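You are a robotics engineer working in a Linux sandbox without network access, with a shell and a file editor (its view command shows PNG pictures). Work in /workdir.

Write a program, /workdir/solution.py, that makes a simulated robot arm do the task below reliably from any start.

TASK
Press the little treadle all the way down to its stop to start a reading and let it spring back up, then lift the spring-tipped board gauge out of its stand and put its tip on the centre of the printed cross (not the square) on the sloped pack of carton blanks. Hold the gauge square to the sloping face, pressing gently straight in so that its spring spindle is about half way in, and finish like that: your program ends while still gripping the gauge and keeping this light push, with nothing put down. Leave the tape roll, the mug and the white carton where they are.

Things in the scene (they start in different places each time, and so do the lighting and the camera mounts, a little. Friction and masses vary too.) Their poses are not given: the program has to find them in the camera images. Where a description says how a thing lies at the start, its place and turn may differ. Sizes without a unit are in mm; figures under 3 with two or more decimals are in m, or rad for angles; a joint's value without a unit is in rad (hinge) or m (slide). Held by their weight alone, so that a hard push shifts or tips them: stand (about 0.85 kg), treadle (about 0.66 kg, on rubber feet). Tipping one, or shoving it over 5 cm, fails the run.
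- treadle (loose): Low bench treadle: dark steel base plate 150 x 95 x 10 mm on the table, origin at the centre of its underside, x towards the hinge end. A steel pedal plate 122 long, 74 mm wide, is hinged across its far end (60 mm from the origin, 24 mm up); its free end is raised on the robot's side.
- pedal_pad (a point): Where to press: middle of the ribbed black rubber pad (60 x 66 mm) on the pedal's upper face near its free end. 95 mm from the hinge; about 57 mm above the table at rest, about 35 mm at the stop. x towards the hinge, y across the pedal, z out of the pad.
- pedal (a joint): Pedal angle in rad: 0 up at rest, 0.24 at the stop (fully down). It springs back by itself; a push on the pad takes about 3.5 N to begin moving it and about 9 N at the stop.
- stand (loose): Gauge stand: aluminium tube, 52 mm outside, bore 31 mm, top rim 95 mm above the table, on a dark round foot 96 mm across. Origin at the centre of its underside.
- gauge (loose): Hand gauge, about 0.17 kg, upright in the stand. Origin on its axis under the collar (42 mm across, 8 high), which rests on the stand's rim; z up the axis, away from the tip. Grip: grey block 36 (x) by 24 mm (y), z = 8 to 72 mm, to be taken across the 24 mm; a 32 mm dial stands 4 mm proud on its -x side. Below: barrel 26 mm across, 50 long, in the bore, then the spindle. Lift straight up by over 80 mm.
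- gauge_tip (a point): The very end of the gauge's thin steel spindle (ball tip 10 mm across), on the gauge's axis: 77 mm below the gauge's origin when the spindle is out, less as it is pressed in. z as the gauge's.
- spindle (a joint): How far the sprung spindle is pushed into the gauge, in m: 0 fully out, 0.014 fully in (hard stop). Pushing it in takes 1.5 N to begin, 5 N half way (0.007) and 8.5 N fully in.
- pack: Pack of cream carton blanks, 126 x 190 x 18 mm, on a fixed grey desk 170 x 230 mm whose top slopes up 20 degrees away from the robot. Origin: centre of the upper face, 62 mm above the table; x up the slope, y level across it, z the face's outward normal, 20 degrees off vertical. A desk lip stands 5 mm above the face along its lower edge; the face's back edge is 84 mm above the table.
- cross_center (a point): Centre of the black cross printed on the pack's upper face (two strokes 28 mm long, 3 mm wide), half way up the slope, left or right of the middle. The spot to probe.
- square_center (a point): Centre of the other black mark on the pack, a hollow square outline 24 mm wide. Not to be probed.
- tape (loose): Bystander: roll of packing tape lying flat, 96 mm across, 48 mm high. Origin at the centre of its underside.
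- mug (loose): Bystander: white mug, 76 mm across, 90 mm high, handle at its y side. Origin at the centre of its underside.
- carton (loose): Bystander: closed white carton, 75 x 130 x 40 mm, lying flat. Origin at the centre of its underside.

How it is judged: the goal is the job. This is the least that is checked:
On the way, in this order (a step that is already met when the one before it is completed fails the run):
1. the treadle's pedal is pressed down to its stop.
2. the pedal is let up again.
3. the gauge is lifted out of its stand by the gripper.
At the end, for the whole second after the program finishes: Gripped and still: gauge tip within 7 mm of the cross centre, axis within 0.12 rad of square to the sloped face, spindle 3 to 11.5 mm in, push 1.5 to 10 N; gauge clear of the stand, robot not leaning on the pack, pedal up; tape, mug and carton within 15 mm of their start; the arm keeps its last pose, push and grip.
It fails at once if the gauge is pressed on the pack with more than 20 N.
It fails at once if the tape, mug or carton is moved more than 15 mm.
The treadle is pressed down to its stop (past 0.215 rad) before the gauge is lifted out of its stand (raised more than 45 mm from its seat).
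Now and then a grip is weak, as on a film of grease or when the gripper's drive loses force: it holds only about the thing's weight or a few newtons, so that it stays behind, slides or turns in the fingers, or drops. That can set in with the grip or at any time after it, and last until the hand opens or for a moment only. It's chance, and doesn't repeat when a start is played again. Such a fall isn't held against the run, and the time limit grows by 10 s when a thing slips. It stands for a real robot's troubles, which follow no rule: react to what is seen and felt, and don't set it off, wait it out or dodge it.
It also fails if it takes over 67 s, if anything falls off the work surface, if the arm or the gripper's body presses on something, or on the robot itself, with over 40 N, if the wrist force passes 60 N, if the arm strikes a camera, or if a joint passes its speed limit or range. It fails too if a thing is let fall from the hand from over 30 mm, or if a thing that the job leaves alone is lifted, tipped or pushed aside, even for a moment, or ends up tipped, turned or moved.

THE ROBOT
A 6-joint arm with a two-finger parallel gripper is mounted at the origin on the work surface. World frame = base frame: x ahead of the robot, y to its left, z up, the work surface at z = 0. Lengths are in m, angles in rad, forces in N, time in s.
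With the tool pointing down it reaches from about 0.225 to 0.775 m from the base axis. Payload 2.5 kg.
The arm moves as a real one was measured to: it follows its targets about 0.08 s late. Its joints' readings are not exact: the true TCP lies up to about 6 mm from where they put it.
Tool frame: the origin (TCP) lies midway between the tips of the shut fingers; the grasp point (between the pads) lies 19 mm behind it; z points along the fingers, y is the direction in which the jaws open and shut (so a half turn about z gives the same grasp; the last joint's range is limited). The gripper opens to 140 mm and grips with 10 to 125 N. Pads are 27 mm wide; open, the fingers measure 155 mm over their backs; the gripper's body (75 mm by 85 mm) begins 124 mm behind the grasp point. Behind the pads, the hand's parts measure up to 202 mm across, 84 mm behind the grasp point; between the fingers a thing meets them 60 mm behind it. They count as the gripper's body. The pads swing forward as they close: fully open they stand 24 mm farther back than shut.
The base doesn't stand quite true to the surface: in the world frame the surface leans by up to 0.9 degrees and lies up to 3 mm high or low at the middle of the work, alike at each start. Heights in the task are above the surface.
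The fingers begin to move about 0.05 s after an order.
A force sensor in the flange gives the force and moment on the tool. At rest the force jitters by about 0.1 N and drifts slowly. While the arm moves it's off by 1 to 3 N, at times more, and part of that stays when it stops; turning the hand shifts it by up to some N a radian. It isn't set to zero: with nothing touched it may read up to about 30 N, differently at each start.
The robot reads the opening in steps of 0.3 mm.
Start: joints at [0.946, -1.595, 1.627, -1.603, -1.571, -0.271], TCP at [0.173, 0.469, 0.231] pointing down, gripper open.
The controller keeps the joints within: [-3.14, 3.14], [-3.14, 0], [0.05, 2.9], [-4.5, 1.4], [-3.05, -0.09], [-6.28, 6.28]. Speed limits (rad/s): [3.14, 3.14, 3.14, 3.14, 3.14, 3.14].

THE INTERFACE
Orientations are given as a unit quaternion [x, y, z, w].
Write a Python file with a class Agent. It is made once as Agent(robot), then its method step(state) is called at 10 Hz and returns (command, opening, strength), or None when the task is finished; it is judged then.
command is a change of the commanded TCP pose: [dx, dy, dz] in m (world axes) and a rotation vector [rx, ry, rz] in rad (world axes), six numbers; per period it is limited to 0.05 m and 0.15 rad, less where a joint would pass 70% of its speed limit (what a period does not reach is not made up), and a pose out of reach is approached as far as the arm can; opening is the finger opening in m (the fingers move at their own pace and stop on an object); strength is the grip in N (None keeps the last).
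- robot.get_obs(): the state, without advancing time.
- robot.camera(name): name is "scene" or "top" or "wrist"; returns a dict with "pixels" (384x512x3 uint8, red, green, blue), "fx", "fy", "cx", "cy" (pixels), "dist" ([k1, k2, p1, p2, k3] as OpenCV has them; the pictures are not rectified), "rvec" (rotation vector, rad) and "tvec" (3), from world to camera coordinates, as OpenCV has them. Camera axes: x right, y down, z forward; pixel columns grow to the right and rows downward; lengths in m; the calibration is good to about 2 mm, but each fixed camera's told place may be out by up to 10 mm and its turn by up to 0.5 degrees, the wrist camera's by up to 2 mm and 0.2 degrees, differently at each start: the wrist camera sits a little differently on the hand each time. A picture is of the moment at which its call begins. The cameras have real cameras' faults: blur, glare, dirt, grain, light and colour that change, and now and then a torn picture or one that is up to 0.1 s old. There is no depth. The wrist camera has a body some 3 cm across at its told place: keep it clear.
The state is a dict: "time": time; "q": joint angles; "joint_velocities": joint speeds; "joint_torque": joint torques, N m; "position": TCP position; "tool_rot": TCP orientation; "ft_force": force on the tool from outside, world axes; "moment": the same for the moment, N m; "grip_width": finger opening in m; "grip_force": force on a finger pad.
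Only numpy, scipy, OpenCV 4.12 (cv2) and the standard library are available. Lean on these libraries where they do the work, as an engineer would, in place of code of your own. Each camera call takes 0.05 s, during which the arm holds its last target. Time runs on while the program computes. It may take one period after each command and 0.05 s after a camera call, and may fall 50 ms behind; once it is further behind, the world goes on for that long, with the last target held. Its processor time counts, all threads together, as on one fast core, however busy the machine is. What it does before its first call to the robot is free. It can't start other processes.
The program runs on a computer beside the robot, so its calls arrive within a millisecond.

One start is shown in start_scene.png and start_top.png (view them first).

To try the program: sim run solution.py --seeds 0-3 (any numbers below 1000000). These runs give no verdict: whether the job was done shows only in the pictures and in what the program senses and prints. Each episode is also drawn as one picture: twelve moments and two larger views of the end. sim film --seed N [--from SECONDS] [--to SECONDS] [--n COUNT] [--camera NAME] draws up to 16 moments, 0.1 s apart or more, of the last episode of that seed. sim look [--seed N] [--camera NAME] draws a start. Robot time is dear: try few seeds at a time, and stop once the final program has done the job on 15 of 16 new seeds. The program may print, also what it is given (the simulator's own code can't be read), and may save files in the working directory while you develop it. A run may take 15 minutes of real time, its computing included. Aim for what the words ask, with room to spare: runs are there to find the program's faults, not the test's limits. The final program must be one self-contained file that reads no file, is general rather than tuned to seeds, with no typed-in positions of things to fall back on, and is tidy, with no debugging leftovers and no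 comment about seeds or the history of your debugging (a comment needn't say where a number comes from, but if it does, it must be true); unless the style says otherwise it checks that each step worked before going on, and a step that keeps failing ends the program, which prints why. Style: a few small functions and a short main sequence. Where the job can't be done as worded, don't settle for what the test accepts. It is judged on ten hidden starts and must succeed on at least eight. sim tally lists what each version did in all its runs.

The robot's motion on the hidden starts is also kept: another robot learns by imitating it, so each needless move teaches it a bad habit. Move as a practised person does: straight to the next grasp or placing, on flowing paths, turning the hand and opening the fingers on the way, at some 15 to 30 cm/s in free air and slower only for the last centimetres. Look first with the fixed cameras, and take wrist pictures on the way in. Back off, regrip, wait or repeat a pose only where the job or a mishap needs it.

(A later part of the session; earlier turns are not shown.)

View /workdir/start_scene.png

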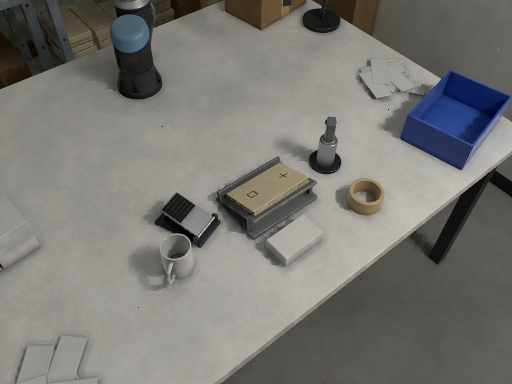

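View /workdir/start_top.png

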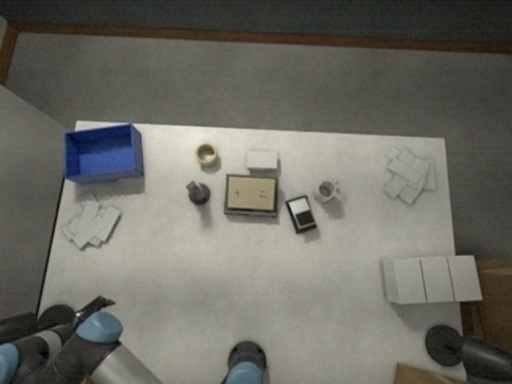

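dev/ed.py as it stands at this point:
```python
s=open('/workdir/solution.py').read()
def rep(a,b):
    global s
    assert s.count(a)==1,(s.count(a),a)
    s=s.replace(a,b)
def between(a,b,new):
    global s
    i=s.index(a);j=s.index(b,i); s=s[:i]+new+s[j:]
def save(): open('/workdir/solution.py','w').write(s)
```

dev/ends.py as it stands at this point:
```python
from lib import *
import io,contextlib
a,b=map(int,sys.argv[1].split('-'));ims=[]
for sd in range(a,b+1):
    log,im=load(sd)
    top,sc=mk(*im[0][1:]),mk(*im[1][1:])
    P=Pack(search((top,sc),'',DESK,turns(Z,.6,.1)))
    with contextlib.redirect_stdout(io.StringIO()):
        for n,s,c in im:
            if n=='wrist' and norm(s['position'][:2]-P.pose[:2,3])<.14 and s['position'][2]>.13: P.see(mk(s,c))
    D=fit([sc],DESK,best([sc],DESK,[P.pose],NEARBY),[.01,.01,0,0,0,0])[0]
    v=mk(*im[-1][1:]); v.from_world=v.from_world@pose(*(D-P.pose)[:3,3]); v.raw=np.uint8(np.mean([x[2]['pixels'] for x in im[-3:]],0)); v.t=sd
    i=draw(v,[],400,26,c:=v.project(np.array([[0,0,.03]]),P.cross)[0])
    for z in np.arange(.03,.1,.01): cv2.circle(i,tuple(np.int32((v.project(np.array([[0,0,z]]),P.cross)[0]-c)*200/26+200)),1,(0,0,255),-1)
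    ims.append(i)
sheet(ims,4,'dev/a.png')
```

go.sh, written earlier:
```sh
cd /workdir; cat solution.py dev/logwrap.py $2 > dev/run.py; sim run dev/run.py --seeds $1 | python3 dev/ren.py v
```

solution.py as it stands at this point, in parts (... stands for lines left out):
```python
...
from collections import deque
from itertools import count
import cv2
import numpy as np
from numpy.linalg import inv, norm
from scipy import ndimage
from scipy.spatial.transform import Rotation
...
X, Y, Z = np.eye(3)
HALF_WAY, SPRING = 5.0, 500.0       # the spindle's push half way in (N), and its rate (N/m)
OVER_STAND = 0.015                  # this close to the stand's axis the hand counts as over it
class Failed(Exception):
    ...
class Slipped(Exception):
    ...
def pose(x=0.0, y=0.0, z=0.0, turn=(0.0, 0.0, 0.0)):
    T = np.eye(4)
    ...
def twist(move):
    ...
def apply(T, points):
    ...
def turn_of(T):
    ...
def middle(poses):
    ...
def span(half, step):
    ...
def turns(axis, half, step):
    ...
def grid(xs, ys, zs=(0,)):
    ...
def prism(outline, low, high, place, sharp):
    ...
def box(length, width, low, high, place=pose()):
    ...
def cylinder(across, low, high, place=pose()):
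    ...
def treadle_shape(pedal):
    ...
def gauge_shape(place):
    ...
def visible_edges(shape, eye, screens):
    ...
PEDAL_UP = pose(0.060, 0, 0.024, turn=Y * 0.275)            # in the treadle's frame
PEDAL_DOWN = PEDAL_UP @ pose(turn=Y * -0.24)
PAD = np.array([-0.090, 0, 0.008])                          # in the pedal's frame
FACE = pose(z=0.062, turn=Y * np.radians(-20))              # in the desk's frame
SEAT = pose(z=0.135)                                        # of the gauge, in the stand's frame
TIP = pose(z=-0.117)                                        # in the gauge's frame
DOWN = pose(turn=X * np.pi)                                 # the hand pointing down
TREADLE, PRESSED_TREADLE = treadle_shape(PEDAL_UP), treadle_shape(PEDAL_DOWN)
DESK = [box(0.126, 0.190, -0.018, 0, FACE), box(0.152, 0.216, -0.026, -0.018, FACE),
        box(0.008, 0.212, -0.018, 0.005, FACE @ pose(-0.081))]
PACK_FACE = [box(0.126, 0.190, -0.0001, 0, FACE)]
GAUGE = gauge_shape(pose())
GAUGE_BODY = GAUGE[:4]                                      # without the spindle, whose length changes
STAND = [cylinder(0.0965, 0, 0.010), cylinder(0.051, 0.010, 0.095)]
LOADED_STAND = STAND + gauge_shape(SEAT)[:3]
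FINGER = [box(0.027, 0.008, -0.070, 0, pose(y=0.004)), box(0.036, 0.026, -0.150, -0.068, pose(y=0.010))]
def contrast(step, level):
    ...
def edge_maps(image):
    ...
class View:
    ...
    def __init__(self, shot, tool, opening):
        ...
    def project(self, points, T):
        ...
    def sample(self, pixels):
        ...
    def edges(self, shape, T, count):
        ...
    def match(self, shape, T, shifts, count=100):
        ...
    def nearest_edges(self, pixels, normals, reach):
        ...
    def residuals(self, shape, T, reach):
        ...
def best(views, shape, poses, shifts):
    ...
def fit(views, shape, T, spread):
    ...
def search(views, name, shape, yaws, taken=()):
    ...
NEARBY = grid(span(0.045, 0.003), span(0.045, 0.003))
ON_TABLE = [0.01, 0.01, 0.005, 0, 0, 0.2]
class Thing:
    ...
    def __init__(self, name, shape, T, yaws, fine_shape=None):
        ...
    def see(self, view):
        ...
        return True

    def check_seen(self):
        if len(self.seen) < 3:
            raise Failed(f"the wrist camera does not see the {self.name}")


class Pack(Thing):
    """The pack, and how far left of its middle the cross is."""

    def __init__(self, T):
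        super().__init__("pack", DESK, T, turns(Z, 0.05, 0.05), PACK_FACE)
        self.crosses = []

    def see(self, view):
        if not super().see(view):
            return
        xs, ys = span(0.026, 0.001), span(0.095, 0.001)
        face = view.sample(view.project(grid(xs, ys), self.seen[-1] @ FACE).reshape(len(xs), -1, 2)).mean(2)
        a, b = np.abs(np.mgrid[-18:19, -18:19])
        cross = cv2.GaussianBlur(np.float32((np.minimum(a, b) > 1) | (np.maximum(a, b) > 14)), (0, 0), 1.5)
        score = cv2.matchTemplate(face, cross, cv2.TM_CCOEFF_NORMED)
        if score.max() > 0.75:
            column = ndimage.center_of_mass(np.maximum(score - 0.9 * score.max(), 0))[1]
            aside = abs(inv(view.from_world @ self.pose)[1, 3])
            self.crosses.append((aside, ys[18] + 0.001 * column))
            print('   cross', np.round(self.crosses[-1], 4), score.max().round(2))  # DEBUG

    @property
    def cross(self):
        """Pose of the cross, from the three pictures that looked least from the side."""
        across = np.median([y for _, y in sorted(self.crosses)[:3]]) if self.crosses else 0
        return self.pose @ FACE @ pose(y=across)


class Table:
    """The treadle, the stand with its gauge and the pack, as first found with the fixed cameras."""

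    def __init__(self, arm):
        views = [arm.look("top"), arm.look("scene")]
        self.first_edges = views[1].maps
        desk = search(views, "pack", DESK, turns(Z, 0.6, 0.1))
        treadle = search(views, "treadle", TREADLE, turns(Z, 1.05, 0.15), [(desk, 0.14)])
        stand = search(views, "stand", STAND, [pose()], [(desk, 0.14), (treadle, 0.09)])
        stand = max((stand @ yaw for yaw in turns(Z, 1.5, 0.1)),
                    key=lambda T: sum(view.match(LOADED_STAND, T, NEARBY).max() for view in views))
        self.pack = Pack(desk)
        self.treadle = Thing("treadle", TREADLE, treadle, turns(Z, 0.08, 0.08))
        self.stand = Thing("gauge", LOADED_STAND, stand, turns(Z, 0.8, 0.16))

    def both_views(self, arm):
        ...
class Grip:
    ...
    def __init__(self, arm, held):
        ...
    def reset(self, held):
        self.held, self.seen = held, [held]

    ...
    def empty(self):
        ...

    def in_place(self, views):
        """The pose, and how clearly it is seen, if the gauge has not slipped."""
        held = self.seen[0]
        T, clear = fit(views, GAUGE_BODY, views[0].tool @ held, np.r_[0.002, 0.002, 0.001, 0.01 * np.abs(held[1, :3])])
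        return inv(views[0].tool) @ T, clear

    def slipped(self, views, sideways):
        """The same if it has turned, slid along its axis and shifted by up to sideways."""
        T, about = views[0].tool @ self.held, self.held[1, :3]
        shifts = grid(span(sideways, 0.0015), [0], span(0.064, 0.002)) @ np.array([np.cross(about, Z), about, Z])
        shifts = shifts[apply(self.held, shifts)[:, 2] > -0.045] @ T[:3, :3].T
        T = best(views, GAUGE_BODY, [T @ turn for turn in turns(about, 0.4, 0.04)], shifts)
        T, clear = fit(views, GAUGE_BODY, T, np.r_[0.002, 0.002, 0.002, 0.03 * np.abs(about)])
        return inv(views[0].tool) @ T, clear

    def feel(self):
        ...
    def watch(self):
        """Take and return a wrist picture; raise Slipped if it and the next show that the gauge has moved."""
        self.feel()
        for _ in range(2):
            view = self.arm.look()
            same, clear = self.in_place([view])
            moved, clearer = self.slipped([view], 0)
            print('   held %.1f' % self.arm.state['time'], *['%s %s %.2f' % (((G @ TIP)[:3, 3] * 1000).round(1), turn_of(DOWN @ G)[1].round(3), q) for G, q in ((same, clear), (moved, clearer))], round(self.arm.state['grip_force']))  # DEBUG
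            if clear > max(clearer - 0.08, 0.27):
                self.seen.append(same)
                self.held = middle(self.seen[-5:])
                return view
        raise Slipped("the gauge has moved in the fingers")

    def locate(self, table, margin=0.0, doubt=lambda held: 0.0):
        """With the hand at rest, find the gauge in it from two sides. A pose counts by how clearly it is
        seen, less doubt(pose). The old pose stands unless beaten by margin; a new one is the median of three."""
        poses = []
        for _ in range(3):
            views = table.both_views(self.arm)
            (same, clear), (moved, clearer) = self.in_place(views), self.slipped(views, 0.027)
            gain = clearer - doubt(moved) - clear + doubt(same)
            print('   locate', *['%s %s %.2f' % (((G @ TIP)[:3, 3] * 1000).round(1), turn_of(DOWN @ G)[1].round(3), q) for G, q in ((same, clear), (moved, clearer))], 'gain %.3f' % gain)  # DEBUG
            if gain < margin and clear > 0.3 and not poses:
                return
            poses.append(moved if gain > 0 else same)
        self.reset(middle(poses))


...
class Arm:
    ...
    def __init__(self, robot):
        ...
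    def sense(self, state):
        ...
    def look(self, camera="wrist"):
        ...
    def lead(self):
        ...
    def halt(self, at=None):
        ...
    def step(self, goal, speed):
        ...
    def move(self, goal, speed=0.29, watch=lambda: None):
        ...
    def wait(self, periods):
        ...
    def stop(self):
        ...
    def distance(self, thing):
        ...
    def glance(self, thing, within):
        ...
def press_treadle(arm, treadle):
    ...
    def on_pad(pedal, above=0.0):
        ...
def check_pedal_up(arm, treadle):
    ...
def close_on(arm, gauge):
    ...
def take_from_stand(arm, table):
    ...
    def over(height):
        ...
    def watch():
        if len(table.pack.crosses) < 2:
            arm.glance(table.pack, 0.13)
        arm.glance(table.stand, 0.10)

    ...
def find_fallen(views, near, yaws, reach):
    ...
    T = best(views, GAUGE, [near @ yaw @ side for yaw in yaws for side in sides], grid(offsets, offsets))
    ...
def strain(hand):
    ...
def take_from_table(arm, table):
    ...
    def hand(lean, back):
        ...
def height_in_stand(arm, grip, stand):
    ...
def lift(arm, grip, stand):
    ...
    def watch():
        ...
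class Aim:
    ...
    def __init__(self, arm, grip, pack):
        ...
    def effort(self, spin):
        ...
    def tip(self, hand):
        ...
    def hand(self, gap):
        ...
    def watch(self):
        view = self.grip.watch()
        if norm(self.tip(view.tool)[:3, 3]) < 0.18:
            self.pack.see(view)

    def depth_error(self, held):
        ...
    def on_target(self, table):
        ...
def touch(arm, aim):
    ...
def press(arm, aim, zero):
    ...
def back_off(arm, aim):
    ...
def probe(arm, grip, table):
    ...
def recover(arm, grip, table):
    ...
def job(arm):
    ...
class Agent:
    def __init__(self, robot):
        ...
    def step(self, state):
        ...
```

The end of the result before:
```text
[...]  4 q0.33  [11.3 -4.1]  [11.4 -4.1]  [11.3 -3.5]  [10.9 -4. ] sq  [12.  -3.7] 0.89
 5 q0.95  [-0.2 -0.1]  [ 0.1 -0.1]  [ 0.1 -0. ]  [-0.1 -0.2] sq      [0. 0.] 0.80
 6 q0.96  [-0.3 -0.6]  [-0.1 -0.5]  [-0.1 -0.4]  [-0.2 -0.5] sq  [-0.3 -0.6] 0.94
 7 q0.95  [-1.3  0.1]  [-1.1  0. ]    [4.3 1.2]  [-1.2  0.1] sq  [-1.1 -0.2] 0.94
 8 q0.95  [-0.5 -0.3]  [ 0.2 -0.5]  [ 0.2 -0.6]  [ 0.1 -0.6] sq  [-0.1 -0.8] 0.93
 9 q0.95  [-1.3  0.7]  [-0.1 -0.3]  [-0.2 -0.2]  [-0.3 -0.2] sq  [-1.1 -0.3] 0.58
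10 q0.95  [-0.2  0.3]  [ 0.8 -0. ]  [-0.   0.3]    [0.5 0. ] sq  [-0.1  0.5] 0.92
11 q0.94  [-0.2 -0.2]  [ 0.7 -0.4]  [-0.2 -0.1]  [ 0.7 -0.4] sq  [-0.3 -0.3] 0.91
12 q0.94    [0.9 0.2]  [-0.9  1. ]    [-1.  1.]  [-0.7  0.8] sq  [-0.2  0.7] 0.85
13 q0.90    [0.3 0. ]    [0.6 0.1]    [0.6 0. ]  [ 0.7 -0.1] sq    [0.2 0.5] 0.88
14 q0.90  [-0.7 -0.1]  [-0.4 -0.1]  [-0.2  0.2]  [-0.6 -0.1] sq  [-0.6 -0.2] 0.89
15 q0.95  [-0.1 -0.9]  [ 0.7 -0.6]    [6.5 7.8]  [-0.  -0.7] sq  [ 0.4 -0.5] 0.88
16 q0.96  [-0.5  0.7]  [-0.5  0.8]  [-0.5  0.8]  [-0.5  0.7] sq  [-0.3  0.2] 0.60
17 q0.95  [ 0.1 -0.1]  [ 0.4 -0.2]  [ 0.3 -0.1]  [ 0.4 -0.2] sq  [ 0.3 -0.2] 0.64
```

```bash
cd /workdir/dev; python3 - <<'E'
from ed import *
between("class Pack","class Table",'''class Pack(Thing):
    """The pack, and how far left of its middle the cross is."""

    def __init__(self, T, scene):
        super().__init__("pack", DESK, T, turns(Z, 0.05, 0.05), PACK_FACE)
        self.crosses = []
        self.find_cross(scene, fit([scene], DESK, best([scene], DESK, [T], NEARBY), ON_TABLE)[0])

    def see(self, view):
        if super().see(view):
            self.find_cross(view, self.seen[-1])

    def find_cross(self, view, T):
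        """Match a drawn cross along the middle of the face, rectified to 1 mm a pixel."""
        xs, ys = span(0.026, 0.001), span(0.095, 0.001)
        face = view.sample(view.project(grid(xs, ys), T @ FACE).reshape(len(xs), -1, 2)).mean(2)
        a, b = np.abs(np.mgrid[-18:19, -18:19])
        cross = cv2.GaussianBlur(np.float32((np.minimum(a, b) > 1) | (np.maximum(a, b) > 14)), (0, 0), 1.7)
        score = cv2.matchTemplate(face, cross, cv2.TM_CCOEFF_NORMED)
        if score.max() > 0.78:
            column = ndimage.center_of_mass(np.maximum(score - 0.9 * score.max(), 0))[1]
            aside = abs(inv(view.from_world @ T)[1, 3])
            self.crosses.append((aside, ys[18] + 0.001 * column))
            print('   cross', np.round(self.crosses[-1], 4), score.max().round(2))  # DEBUG

    @property
    def cross(self):
        """Pose of the cross, from the three pictures that looked least from the side."""
        across = np.median([y for _, y in sorted(self.crosses)[:3]]) if self.crosses else 0
        return self.pose @ FACE @ pose(y=across)


''')
rep("self.pack = Pack(desk)","self.pack = Pack(desk, views[1])")
rep('''        if len(table.pack.crosses) < 2:
            arm.glance(table.pack, 0.13)
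''','''        if len(table.pack.crosses) < 4 and abs((arm.tool - table.pack.pose)[1, 3]) < 0.09:
            table.pack.see(arm.look())
''')
rep('''        if norm(self.tip(view.tool)[:3, 3]) < 0.18:
            self.pack.see(view)''','''        eye = inv(view.from_world @ self.pack.pose @ FACE)[:3, 3]
        if eye[2] > np.cos(0.6) * norm(eye):        # seen more aslant, the pack's sides pass for its face
            self.pack.see(view)''')
rep("self.held, self.seen = held, [held]","self.held, self.seen, self.usual = held, [held], 0.0")
rep("def slipped(self, views, sideways):\n        \"\"\"The same if it has turned, slid along its axis and shifted by up to sideways.\"\"\"","def slipped(self, views, angles, sideways):\n        \"\"\"The same if it has turned by one of angles, slid along its axis and shifted by up to sideways.\"\"\"")
rep("[T @ turn for turn in turns(about, 0.4, 0.04)]","[T @ pose(turn=angle * about) for angle in angles]")
rep("self.slipped([view], 0)","self.slipped([view], span(0.15, 0.05), 0)")
rep("self.slipped(views, 0.027)","self.slipped(views, span(0.4, 0.04), 0.027)")
rep('''            if clear > max(clearer - 0.08, 0.27):
''','''            if clear > max(clearer - 0.1, 0.65 * self.usual):
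                self.usual += 0.4 * (clear - self.usual)
''')
save()
E
cd ..; sed -i 's/P=Pack(search((top,sc),.., *DESK,turns(Z,.6,.1)))/P=Pack(search((top,sc),"",DESK,turns(Z,.6,.1)),sc)/; s/ and s\[.position.\]\[2\]>.13: P.see/ and s["position"][2]>.13 and tool_of(s)[2,2]<-.9 and tool_of(s)[0,2]>-.1: P.see/' dev/ends.py; grep -n "Pack\|see" dev/ends.py; sed -n '/^# -* things/,$p' solution.py | grep -v DEBUG
bash dev/go.sh 18-25 > dev/out.txt; grep -v -E '^    (   held|treadle|gauge|pack)' dev/out.txt;  python3 dev/ends.py 18-25 >/dev/null
```

View /workdir/dev/a.png

```text
7:    P=Pack(search((top,sc),"",DESK,turns(Z,.6,.1)),sc)
10:            if n=='wrist' and norm(s['position'][:2]-P.pose[:2,3])<.14 and s["position"][2]>.13 and tool_of(s)[2,2]<-.9 and tool_of(s)[0,2]>-.1: P.see(mk(s,c))
# ---------------------------------------------------------------- things

NEARBY = grid(span(0.045, 0.003), span(0.045, 0.003))
ON_TABLE = [0.01, 0.01, 0.005, 0, 0, 0.2]


class Thing:
    """Something on the table, whose pose gets sharper with each wrist picture."""

    def __init__(self, name, shape, T, yaws, fine_shape=None):
        self.name, self.pose, self.yaws, self.seen = name, T, yaws, [T]
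        self.shape, self.fine_shape = shape, fine_shape or shape

    def see(self, view):
        T = best([view], self.shape, [self.pose @ yaw for yaw in self.yaws], NEARBY)
        T, clear = fit([view], self.fine_shape, T, ON_TABLE)
        if clear < 0.25:
            return False
        self.seen.append(T)
        if len(self.seen) >= 3:
            self.pose = middle(self.seen[-5:])
        return True

    def check_seen(self):
        if len(self.seen) < 3:
            raise Failed(f"the wrist camera does not see the {self.name}")


class Pack(Thing):
    """The pack, and how far left of its middle the cross is."""

    def __init__(self, T, scene):
        super().__init__("pack", DESK, T, turns(Z, 0.05, 0.05), PACK_FACE)
        self.crosses = []
        self.find_cross(scene, fit([scene], DESK, best([scene], DESK, [T], NEARBY), ON_TABLE)[0])

    def see(self, view):
        if super().see(view):
            self.find_cross(view, self.seen[-1])

    def find_cross(self, view, T):
        """Match a drawn cross along the middle of the face, rectified to 1 mm a pixel."""
        xs, ys = span(0.026, 0.001), span(0.095, 0.001)
        face = view.sample(view.project(grid(xs, ys), T @ FACE).reshape(len(xs), -1, 2)).mean(2)
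        a, b = np.abs(np.mgrid[-18:19, -18:19])
        cross = cv2.GaussianBlur(np.float32((np.minimum(a, b) > 1) | (np.maximum(a, b) > 14)), (0, 0), 1.7)
        score = cv2.matchTemplate(face, cross, cv2.TM_CCOEFF_NORMED)
        if score.max() > 0.78:
            column = ndimage.center_of_mass(np.maximum(score - 0.9 * score.max(), 0))[1]
            aside = abs(inv(view.from_world @ T)[1, 3])
            self.crosses.append((aside, ys[18] + 0.001 * column))

    @property
    def cross(self):
        """Pose of the cross, from the three pictures that looked least from the side."""
        across = np.median([y for _, y in sorted(self.crosses)[:3]]) if self.crosses else 0
        return self.pose @ FACE @ pose(y=across)


class Table:
    """The treadle, the stand with its gauge and the pack, as first found with the fixed cameras."""

    def __init__(self, arm):
        views = [arm.look("top"), arm.look("scene")]
        self.first_edges = views[1].maps
        desk = search(views, "pack", DESK, turns(Z, 0.6, 0.1))
        treadle = search(views, "treadle", TREADLE, turns(Z, 1.05, 0.15), [(desk, 0.14)])
        stand = search(views, "stand", STAND, [pose()], [(desk, 0.14), (treadle, 0.09)])
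        stand = max((stand @ yaw for yaw in turns(Z, 1.5, 0.1)),
                    key=lambda T: sum(view.match(LOADED_STAND, T, NEARBY).max() for view in views))
        self.pack = Pack(desk, views[1])
        self.treadle = Thing("treadle", TREADLE, treadle, turns(Z, 0.08, 0.08))
        self.stand = Thing("gauge", LOADED_STAND, stand, turns(Z, 0.8, 0.16))

    def both_views(self, arm):
        """A wrist and a scene picture, the latter shifted to agree about the stand or the pack, whichever is nearer."""
        wrist, scene = arm.look(), arm.look("scene")
        thing, shape = min((self.stand, STAND), (self.pack, DESK), key=lambda pair: arm.distance(pair[0]))
        seen = fit([scene], shape, best([scene], shape, [thing.pose], NEARBY), [0.01, 0.01, 0, 0, 0, 0])[0]
        scene.from_world = scene.from_world @ pose(*(seen - thing.pose)[:3, 3])
        return [wrist, scene]


class Grip:
    """The gauge's pose in the hand. Between the pads it can only slide, and turn about the hand's y."""

    def __init__(self, arm, held):
        self.arm, self.width = arm, arm.width
        self.reset(held)

    def reset(self, held):
        self.held, self.seen, self.usual = held, [held], 0.0

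    @property
    def empty(self):
        return self.arm.width < self.width - 0.008

    def in_place(self, views):
        """The pose, and how clearly it is seen, if the gauge has not slipped."""
        held = self.seen[0]
        T, clear = fit(views, GAUGE_BODY, views[0].tool @ held, np.r_[0.002, 0.002, 0.001, 0.01 * np.abs(held[1, :3])])
        return inv(views[0].tool) @ T, clear

    def slipped(self, views, angles, sideways):
        """The same if it has turned by one of angles, slid along its axis and shifted by up to sideways."""
        T, about = views[0].tool @ self.held, self.held[1, :3]
        shifts = grid(span(sideways, 0.0015), [0], span(0.064, 0.002)) @ np.array([np.cross(about, Z), about, Z])
        shifts = shifts[apply(self.held, shifts)[:, 2] > -0.045] @ T[:3, :3].T
        T = best(views, GAUGE_BODY, [T @ pose(turn=angle * about) for angle in angles], shifts)
        T, clear = fit(views, GAUGE_BODY, T, np.r_[0.002, 0.002, 0.002, 0.03 * np.abs(about)])
        return inv(views[0].tool) @ T, clear

    def feel(self):
        if self.empty:
            raise Slipped("the gauge has left the fingers")

    def watch(self):
        """Take and return a wrist picture; raise Slipped if it and the next show that the gauge has moved."""
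        self.feel()
        for _ in range(2):
            view = self.arm.look()
            same, clear = self.in_place([view])
            moved, clearer = self.slipped([view], span(0.15, 0.05), 0)
            if clear > max(clearer - 0.1, 0.65 * self.usual):
                self.usual += 0.4 * (clear - self.usual)
                self.seen.append(same)
                self.held = middle(self.seen[-5:])
                return view
        raise Slipped("the gauge has moved in the fingers")

    def locate(self, table, margin=0.0, doubt=lambda held: 0.0):
        """With the hand at rest, find the gauge in it from two sides. A pose counts by how clearly it is
        seen, less doubt(pose). The old pose stands unless beaten by margin; a new one is the median of three."""
        poses = []
        for _ in range(3):
            views = table.both_views(self.arm)
            (same, clear), (moved, clearer) = self.in_place(views), self.slipped(views, span(0.4, 0.04), 0.027)
            gain = clearer - doubt(moved) - clear + doubt(same)
            if gain < margin and clear > 0.3 and not poses:
                return
            poses.append(moved if gain > 0 else same)
        self.reset(middle(poses))


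# ---------------------------------------------------------------- the arm

class Arm:
    """Moves are generators of commands. A lead point runs along straight lines and the hand
    follows the mean of its last four poses, which rounds corners and eases starts and stops."""

    def __init__(self, robot):
        self.robot, self.opening, self.strength = robot, 0.14, 60.0
        self.forces = deque(maxlen=6)
        self.sense(robot.get_obs())
        self.target = self.tool
        self.halt()

    def sense(self, state):
        self.state = state
        self.tool = pose(*state["position"], turn=Rotation.from_quat(state["tool_rot"]).as_rotvec())
        self.force, self.width = state["ft_force"], state["grip_width"]

    def look(self, camera="wrist"):
        self.sense(self.robot.get_obs())
        return View(self.robot.camera(camera), self.tool, self.width)

    @property
    def lead(self):
        return self.leads[-1]

    def halt(self, at=None):
        """Drop the easing, so that the hand stops at once: where it is, or at a pose close by."""
        self.leads = deque([self.target if at is None else at] * 4, maxlen=4)

    def step(self, goal, speed):
        """One period's command on the way to goal."""
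        self.forces.append(self.force)
        lead = self.lead
        shift, turn = (goal - lead)[:3, 3], turn_of(goal @ inv(lead))
        periods = max(norm(shift) / (0.1 * speed), norm(turn) / 0.12, 1)
        self.leads.append(pose(*lead[:3, 3] + shift / periods, turn=turn / periods) @ pose(turn=turn_of(lead)))
        self.arrived = periods == 1
        mean = np.mean(self.leads, 0)
        old, self.target = self.target, pose(*mean[:3, 3], turn=turn_of(mean))
        return np.r_[(self.target - old)[:3, 3], turn_of(self.target @ inv(old))], self.opening, self.strength

    def move(self, goal, speed=0.29, watch=lambda: None):
        """Lead the hand to goal(), which may shift as watch(), called every other period, sees more."""
        for period in range(100):
            yield self.step(goal(), speed)
            if period % 2:
                watch()
            if self.arrived:
                return

    def wait(self, periods):
        for _ in range(periods):
            yield self.step(self.lead, 1)

    def stop(self):
        """Come to rest, and go on from where the hand really is."""
        self.halt()
        yield from self.wait(3)
        self.target = self.tool
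        self.halt()

    def distance(self, thing):
        return norm((self.tool - thing.pose)[:2, 3])

    def glance(self, thing, within):
        """Take a wrist picture of a thing if the hand is nearly above it."""
        if self.distance(thing) < within:
            thing.see(self.look())


# ---------------------------------------------------------------- the job

def press_treadle(arm, treadle):
    """Push the pad along its arc with shut fingers until the stop is felt, then let it come up."""
    def on_pad(pedal, above=0.0):
        return treadle.pose @ pose(*apply(pedal, PAD) + above * Z) @ DOWN

    arm.opening = 0.0
    yield from arm.move(lambda: on_pad(PEDAL_UP, 0.095), watch=lambda: arm.glance(treadle, 0.15))
    yield from arm.move(lambda: on_pad(PEDAL_UP, 0.020), 0.2, lambda: arm.glance(treadle, 0.15))
    treadle.check_seen()
    stop, zero = on_pad(PEDAL_DOWN), np.median(arm.forces, 0)
    while (arm.force - zero)[2] < 13:
        left = (arm.lead - stop)[2, 3]
        if left < -0.015:
            raise Failed("the pedal's stop is not felt")
        yield arm.step(stop if left > 0.002 else pose(z=-0.02) @ stop, np.clip(4 * (left - 0.003), 0.01, 0.1))
    arm.halt()
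    if (arm.tool - stop)[2, 3] > 0.010:
        raise Failed("the pedal is blocked before its stop")
    yield from arm.move(lambda: on_pad(PEDAL_UP, 0.075), 0.25)
    check_pedal_up(arm, treadle)


def check_pedal_up(arm, treadle):
    shifts = grid(span(0.006, 0.002), span(0.006, 0.002), span(0.024, 0.004))
    for _ in range(3):
        views = [arm.look()]
        up, down = (fit(views, shape, best(views, shape, [treadle.pose], shifts), ON_TABLE)[1]
                    for shape in (TREADLE, PRESSED_TREADLE))
        if up > down - 0.04:
            return
    raise Failed("the pedal has not come up")


def close_on(arm, gauge):
    """Shut the fingers on the gauge, which is at the given pose."""
    yield from arm.wait(2)
    arm.opening = 0.0
    for _ in range(8):
        before = arm.width
        yield from arm.wait(1)
        if arm.state["grip_force"] > 0.8 * arm.strength or abs(arm.width - before) < 0.001:
            break
    if arm.width < 0.018:
        raise Slipped("the fingers have missed the gauge")
    return Grip(arm, inv(arm.tool) @ gauge)


def take_from_stand(arm, table):
    """Take the block from above, with the fingertips just short of the collar."""
    def over(height):
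        return table.stand.pose @ SEAT @ pose(z=-0.028 + height) @ DOWN

    def watch():
        if len(table.pack.crosses) < 4 and abs((arm.tool - table.pack.pose)[1, 3]) < 0.09:
            table.pack.see(arm.look())
        arm.glance(table.stand, 0.10)

    arm.opening = 0.065
    if arm.distance(table.stand) > OVER_STAND:
        yield from arm.move(lambda: over(0.115), watch=watch)
        yield from arm.move(lambda: over(0.035), 0.19, watch)
    else:
        yield from arm.wait(2)
        for _ in range(3):
            yield from arm.wait(1)
            watch()
    table.stand.check_seen()
    yield from arm.move(lambda: over(0), 0.1, watch)
    return (yield from close_on(arm, table.stand.pose @ SEAT))


def find_fallen(views, near, yaws, reach):
    """The gauge lying on any of its four sides near a level pose: as a level pose whose x points to
    the tip, and as it really lies."""
    sides = [pose(turn=-Y * (np.pi / 2 + 0.07)) @ pose(turn=Z * k * np.pi / 2) for k in range(4)]
    offsets = span(reach, min(0.006, reach / 8))
    T = best(views, GAUGE, [near @ yaw @ side for yaw in yaws for side in sides], grid(offsets, offsets))
    T, clear = fit(views, GAUGE, T, [0.003, 0.003, 0.004, 0.05, 0.05, 0])
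    if clear < 0.25:
        raise Failed("the fallen gauge is not seen lying on the table")
    return pose(*T[:2, 3], near[2, 3], turn=Z * np.arctan2(-T[1, 2], -T[0, 2])), T


def strain(hand):
    """Zero where the wrist of a hand at this pose is well within the arm's reach."""
    reach = norm(apply(hand, -0.36 * Z)[:2])
    return 20 * max(0, reach - 0.70, 0.26 - reach)


def take_from_table(arm, table):
    """Find the fallen gauge and take its block, the hand leaning towards the tip as far as the arm allows."""
    def hand(lean, back):
        return spot @ pose(0.008, 0, 0.0135 * np.sin(lean) - 0.012, turn=-Y * lean) @ pose(z=back) @ DOWN

    arm.opening = 0.14
    x, y, z = arm.tool[:3, 3]
    raised = pose(z=max(0, 0.16 - z)) @ arm.tool
    yield from arm.move(lambda: raised)
    yield from arm.move(lambda: pose(max(x - 0.14, 0.28), y, 0.24) @ DOWN)
    yield from arm.wait(4)
    views = table.both_views(arm)
    views[1].maps = 2 * (views[1].maps - table.first_edges)         # only edges that are new
    spot, _ = find_fallen(views, pose(x - 0.06, y, table.pack.pose[2, 3] + 0.019), turns(Z, np.pi, 0.17), 0.24)

    lean = min(np.linspace(0.8, 0, 9), key=lambda lean: strain(hand(lean, 0.06)))
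    arm.opening = 0.07
    yield from arm.move(lambda: pose(z=0.08) @ hand(lean, 0.06))
    yield from arm.move(lambda: hand(lean, 0.06), 0.2)
    yield from arm.wait(2)
    yield from arm.stop()
    spot, gauge = find_fallen([arm.look()], spot, turns(Z, 0.2, 0.05), 0.018)
    yield from arm.move(lambda: hand(lean, 0.04), 0.1)
    yield from arm.move(lambda: hand(lean, 0), 0.08)
    return (yield from close_on(arm, gauge))


def height_in_stand(arm, grip, stand):
    """How far the held gauge is above its seat; infinite once its barrel is clear of the bore."""
    x, y, z = (inv(stand.pose @ SEAT) @ arm.tool @ grip.held)[:3, 3]
    return z if np.hypot(x, y) < OVER_STAND and z < 0.045 else np.inf


def lift(arm, grip, stand):
    """Raise the gauge straight up until its tip is clear of the stand and of everything else."""
    def watch():
        if arm.state["grip_force"] < arm.strength / 2 and height_in_stand(arm, grip, stand) < np.inf:
            raise Slipped("the grip is weak")
        grip.watch()

    top = pose(z=max(0, 0.135 - (arm.lead @ grip.held @ TIP)[2, 3])) @ arm.lead
    yield from arm.move(lambda: top, 0.22, watch)


class Aim:
    """The held gauge in relation to the cross."""

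    def __init__(self, arm, grip, pack):
        self.arm, self.grip, self.pack = arm, grip, pack
        self.normal = pack.cross[:3, 2]
        self.spin = min(turns(Z, np.pi, 0.05), key=self.effort)

    def effort(self, spin):
        hand = self.pack.cross @ spin @ inv(self.grip.held @ TIP)
        return norm(turn_of(inv(hand) @ self.arm.tool)) + strain(hand)

    def tip(self, hand):
        """The tip's pose, spindle out, in the frame of the cross."""
        return inv(self.pack.cross) @ hand @ self.grip.held @ TIP

    def hand(self, gap):
        """The hand's pose that holds the gauge square to the face, with the tip that far from the cross."""
        return self.pack.cross @ self.spin @ pose(z=gap) @ inv(self.grip.held @ TIP)

    def watch(self):
        view = self.grip.watch()
        eye = inv(view.from_world @ self.pack.pose @ FACE)[:3, 3]
        if eye[2] > np.cos(0.6) * norm(eye):        # seen more aslant, the pack's sides pass for its face
            self.pack.see(view)

    def depth_error(self, held):
        """With the spindle felt to be half way in: how far from the face that pose in the hand puts the tip."""
        return abs((inv(self.pack.cross) @ self.arm.tool @ held @ TIP)[2, 3] + 0.007)

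    def on_target(self, table):
        self.grip.locate(table, 0.045, lambda held: 12 * self.depth_error(held))
        tip = self.tip(self.arm.tool)
        return norm(tip[:2, 3]) < 0.004 and np.arccos(tip[2, 2]) < 0.07 and self.depth_error(self.grip.held) < 0.008


def touch(arm, aim):
    """Go in, ever slower, until the spindle is felt. Returns the force reading from before that."""
    for period in count():
        gap = aim.tip(arm.tool)[2, 3]
        speed = np.clip(3.5 * (gap - 0.022), 0.025, 0.12)
        zero = np.median(list(arm.forces)[:-1], 0)
        if (arm.force - zero) @ aim.normal > 2 + 25 * speed:
            arm.halt()
            return zero
        if gap < -0.020 or period > 60:
            raise Slipped("the tip does not meet the pack")
        aim.grip.feel()
        if period % 2 and gap > 0.008:
            aim.watch()
        yield arm.step(aim.hand(aim.tip(arm.lead)[2, 3] - 0.1 * speed), 0.2)


def press(arm, aim, zero):
    """Move along the axis until the push is that of the spindle half way in."""
    normal, pushes, goals = aim.normal, [], []
    for _ in range(70):
        aim.grip.feel()
        pushes.append((arm.force - zero) @ normal)
        goals.append(arm.tool[:3, 3] @ normal - (HALF_WAY - pushes[-1]) / SPRING)
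        if len(pushes) > 3 and abs(np.mean(pushes[-3:]) - HALF_WAY) < 0.5 and np.ptp(pushes[-3:]) < 1:
            return
        left = np.mean(goals[-3:]) - arm.target[:3, 3] @ normal
        arm.halt(pose(*normal * np.clip(0.7 * left, -0.0025, 0.006)) @ arm.target)
        yield from arm.wait(1)
    raise Slipped("the push does not settle")


def back_off(arm, aim):
    yield from arm.stop()
    clear = pose(*0.025 * aim.normal) @ arm.target
    yield from arm.move(lambda: clear, 0.1)
    yield from arm.move(lambda: aim.hand(0.02), 0.1)
    yield from arm.wait(4)


def probe(arm, grip, table):
    """Carry the gauge to the cross and press it on; back off and aim again if it is not on target."""
    aim = Aim(arm, grip, table.pack)
    yield from arm.move(lambda: aim.hand(0.055), watch=aim.watch)
    if not table.pack.crosses:
        raise Failed("the cross is not seen on the pack")
    for attempt in range(4):
        if attempt:
            yield from back_off(arm, aim)
        zero = yield from touch(arm, aim)
        yield from press(arm, aim, zero)
        if aim.on_target(table):
            if abs((arm.force - zero) @ aim.normal - HALF_WAY) > 1:
                yield from press(arm, aim, zero)
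            return
    raise Failed("the gauge does not stay on the cross")


def recover(arm, grip, table):
    """Stop after a slip and see where the gauge is. Returns the grip to go on with, or else how to get one."""
    yield from arm.stop()
    if grip is None:
        return None, take_from_table
    if grip.empty:
        return None, take_from_stand if arm.distance(table.stand) < OVER_STAND else take_from_table
    grip.locate(table)
    height = height_in_stand(arm, grip, table.stand)
    if height == np.inf:
        return grip, None
    seated = pose(z=-max(0, height - 0.006)) @ arm.target
    yield from arm.move(lambda: seated, 0.1)
    yield from arm.wait(3)
    return None, take_from_stand


def job(arm):
    table = Table(arm)
    yield from press_treadle(arm, table.treadle)
    grip, take = None, take_from_stand
    for _ in range(8):
        try:
            grip = grip or (yield from take(arm, table))
            yield from lift(arm, grip, table.stand)
            yield from probe(arm, grip, table)
            return
        except Slipped as mishap:
            print(f"At {arm.state['time']:.1f} s {mishap}.")
        grip, take = yield from recover(arm, grip, table)
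    raise Failed("the gauge keeps slipping")


class Agent:
    def __init__(self, robot):
        self.arm = Arm(robot)
        self.job = job(self.arm)

    def step(self, state):
        self.arm.sense(state)
        try:
            return next(self.job, None)
        except Failed as reason:
            print(f"Stopped: {reason}.")
            return None
seed 18: ran (15.92 s, 1.48 s of it while the program computed)
  peaks (forces smoothed over 0.04 s; joint_speed as a share of its limit): {'wrist_N': 16.99, 'joint_speed': 0.25}
  printed:
    stop at -0.0007817281215410921
    up/down 0.6 0.54
       cross [0.0854 0.047 ] 0.83
       cross [0.0258 0.0475] 0.89
       cross [0.0341 0.0475] 0.91
       cross [0.0473 0.0474] 0.96
       cross [0.0069 0.0475] 0.96
    At 11.2 s the gauge has moved in the fingers.
       locate [-1.5  1.3 89.3] -0.0 0.45 [-7.1  1.3 91.3] 0.03 0.52 gain 0.077
       locate [-1.4  1.2 89.2] -0.0 0.44 [-7.1  1.2 91.2] 0.032 0.52 gain 0.077
       locate [-1.4  1.2 89.3] -0.001 0.44 [-7.1  1.2 91.3] 0.031 0.52 gain 0.076
    height inf
    pushes [2.8 4.  4.8 4.8]
       locate [-7.7  0.8 91.2] 0.037 0.52 [-9.5  0.8 90.8] 0.053 0.52 gain 0.005
    END tip [ 0.3 -0.  -9.8] 0.001
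    final push 4.849839705192795
seed 19: ran (18.37 s, 1.88 s of it while the program computed)
  peaks (forces smoothed over 0.04 s; joint_speed as a share of its limit): {'wrist_N': 21.28, 'joint_speed': 0.33}
  printed:
       cross [0.2583 0.0558] 0.9
    stop at 0.0015649685437020694
    up/down 0.68 0.6
       cross [0.0012 0.0532] 0.97
       cross [0.0531 0.0528] 0.96
       cross [0.1078 0.053 ] 0.97
       cross [0.1825 0.0529] 0.96
       cross [0.1277 0.0542] 0.96
    pushes [3.6 3.6 4.3 3.3 4.6 5.7 6.  5.5 5.1 4.4 4.3]
       locate [-0.3 -1.  88.6] -0.001 0.43 [ 0.2 -1.1 86.8] 0.002 0.43 gain -0.013
    END tip [-0.   0.  -7.4] 0.0
    final push 4.507493173751375
seed 20: ran (15.17 s, 1.27 s of it while the program computed)
  peaks (forces smoothed over 0.04 s; joint_speed as a share of its limit): {'wrist_N': 16.05, 'joint_speed': 0.27}
  printed:
       cross [0.6575 0.0269] 0.86
    stop at -0.0008799926610515013
    up/down 0.7 0.56
       cross [0.0303 0.0278] 0.97
       cross [0.1627 0.0293] 0.93
    pushes [4.1 3.5 4.5 5.1 5.1]
       locate [-0.5  0.9 88. ] -0.004 0.56 [-1.3  0.9 88.1] 0.0 0.56 gain -0.007
    END tip [-0.  -0.  -6.6] 0.0
    final push 5.175553957921646
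seed 21: ran (16.5 s, 1.5 s of it while the program computed)
  peaks (forces smoothed over 0.04 s; joint_speed as a share of its limit): {'wrist_N': 21.27, 'joint_speed': 0.41}
  printed:
       cross [0.4373 0.0632] 0.87
    stop at -0.002390880185625749
    up/down 0.72 0.56
       cross [0.0679 0.065 ] 0.97
       cross [0.1415 0.0639] 0.97
       cross [0.0881 0.0638] 0.98
    pushes [2.6 4.5 4.6 5. ]
       locate [ 0.7  0.3 88.1] -0.006 0.43 [ 6.9 -0.1 87.2] -0.049 0.45 gain 0.032
    END tip [ 0.   0.  -9.9] 0.0
    final push 4.75549889836953
seed 22: ran (16.99 s, 1.14 s of it while the program computed)
  peaks (forces smoothed over 0.04 s; joint_speed as a share of its limit): {'wrist_N': 18.66, 'joint_speed': 0.29}
  printed:
       cross [0.5423 0.0649] 0.9
    stop at 0.001746936485529399
    up/down 0.71 0.61
       cross [0.0002 0.0639] 0.98
       cross [0.0543 0.0638] 0.98
       cross [0.1085 0.0643] 0.97
       cross [0.2008 0.063 ] 0.96
    pushes [3.7 3.6 4.1 5.1 4.9 5.3]
       locate [ 1.6  0.3 88.3] -0.005 0.43 [ 5.6  0.5 87.9] -0.042 0.45 gain 0.029
    END tip [-0.  0. -9.] 0.0
    final push 5.286783175889718
seed 23: ran (14.78 s, 1.28 s of it while the program computed)
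  peaks (forces smoothed over 0.04 s; joint_speed as a share of its limit): {'wrist_N': 17.32, 'joint_speed': 0.21}
  printed:
       cross [ 0.4361 -0.0459] 0.93
    stop at -0.0019843439004707114
    up/down 0.75 0.61
       cross [ 0.0897 -0.0465] 0.92
       cross [ 0.0336 -0.0456] 0.94
       cross [ 0.0227 -0.0456] 0.94
       cross [ 0.2295 -0.045 ] 0.97
       cross [ 0.1756 -0.0453] 0.97
       cross [ 0.1211 -0.045 ] 0.96
       cross [ 0.0667 -0.0456] 0.96
       cross [ 0.0218 -0.0455] 0.97
    pushes [3.  3.6 4.2 4.8 4.7]
       locate [ 0.7  0.3 86.9] -0.006 0.45 [ 2.   0.5 85.6] -0.009 0.45 gain 0.014
    END tip [ -0.    0.  -11.5] 0.0
    final push 5.128741137818906
seed 24: ran (14.15 s, 1.1 s of it while the program computed)
  peaks (forces smoothed over 0.04 s; joint_speed as a share of its limit): {'wrist_N': 16.9, 'joint_speed': 0.25}
  printed:
       cross [ 0.5731 -0.0323] 0.86
    stop at -0.000838175400767735
    up/down 0.73 0.64
       cross [ 0.1025 -0.0329] 0.94
       cross [ 0.0445 -0.0322] 0.95
       cross [ 0.0133 -0.0317] 0.95
       cross [ 0.1638 -0.0322] 0.96
       cross [ 0.0984 -0.0331] 0.97
       cross [ 0.0511 -0.0317] 0.86
    pushes [3.1 4.4 4.8 4.9]
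       locate [-0.6 -2.  88.7] -0.004 0.53 [-0.2 -2.1 89. ] -0.009 0.53 gain -0.005
    END tip [ 0.  -0.  -8.4] 0.0
    final push 5.101118777034358
seed 25: ran (15.1 s, 1.05 s of it while the program computed)
  peaks (forces smoothed over 0.04 s; joint_speed as a share of its limit): {'wrist_N': 20.24, 'joint_speed': 0.39}
  printed:
       cross [ 0.3927 -0.058 ] 0.89
    stop at -0.001362428791948908
    up/down 0.72 0.56
       cross [ 0.0186 -0.0563] 0.95
       cross [ 0.0075 -0.0557] 0.97
       cross [ 0.0801 -0.0549] 0.96
    pushes [3.  3.8 3.9 4.  4.5 4.7 5. ]
       locate [-0.8  0.1 87.9] -0.005 0.49 [ 1.   0.3 89.8] -0.028 0.48 gain -0.028
    END tip [  0.   -0.  -10.1] 0.0
    final push 5.014263483981087
seed 18 drawn, picture: /workdir/pics/film_63_18.png
seed 19 drawn, picture: /workdir/pics/film_63_19.png
seed 20 drawn, picture: /workdir/pics/film_63_20.png
seed 21 drawn, picture: /workdir/pics/film_63_21.png
seed 22 drawn, picture: /workdir/pics/film_63_22.png
seed 23 drawn, picture: /workdir/pics/film_63_23.png
seed 24 drawn, picture: /workdir/pics/film_63_24.png
seed 25 drawn, picture: /workdir/pics/film_63_25.png
8 run
```

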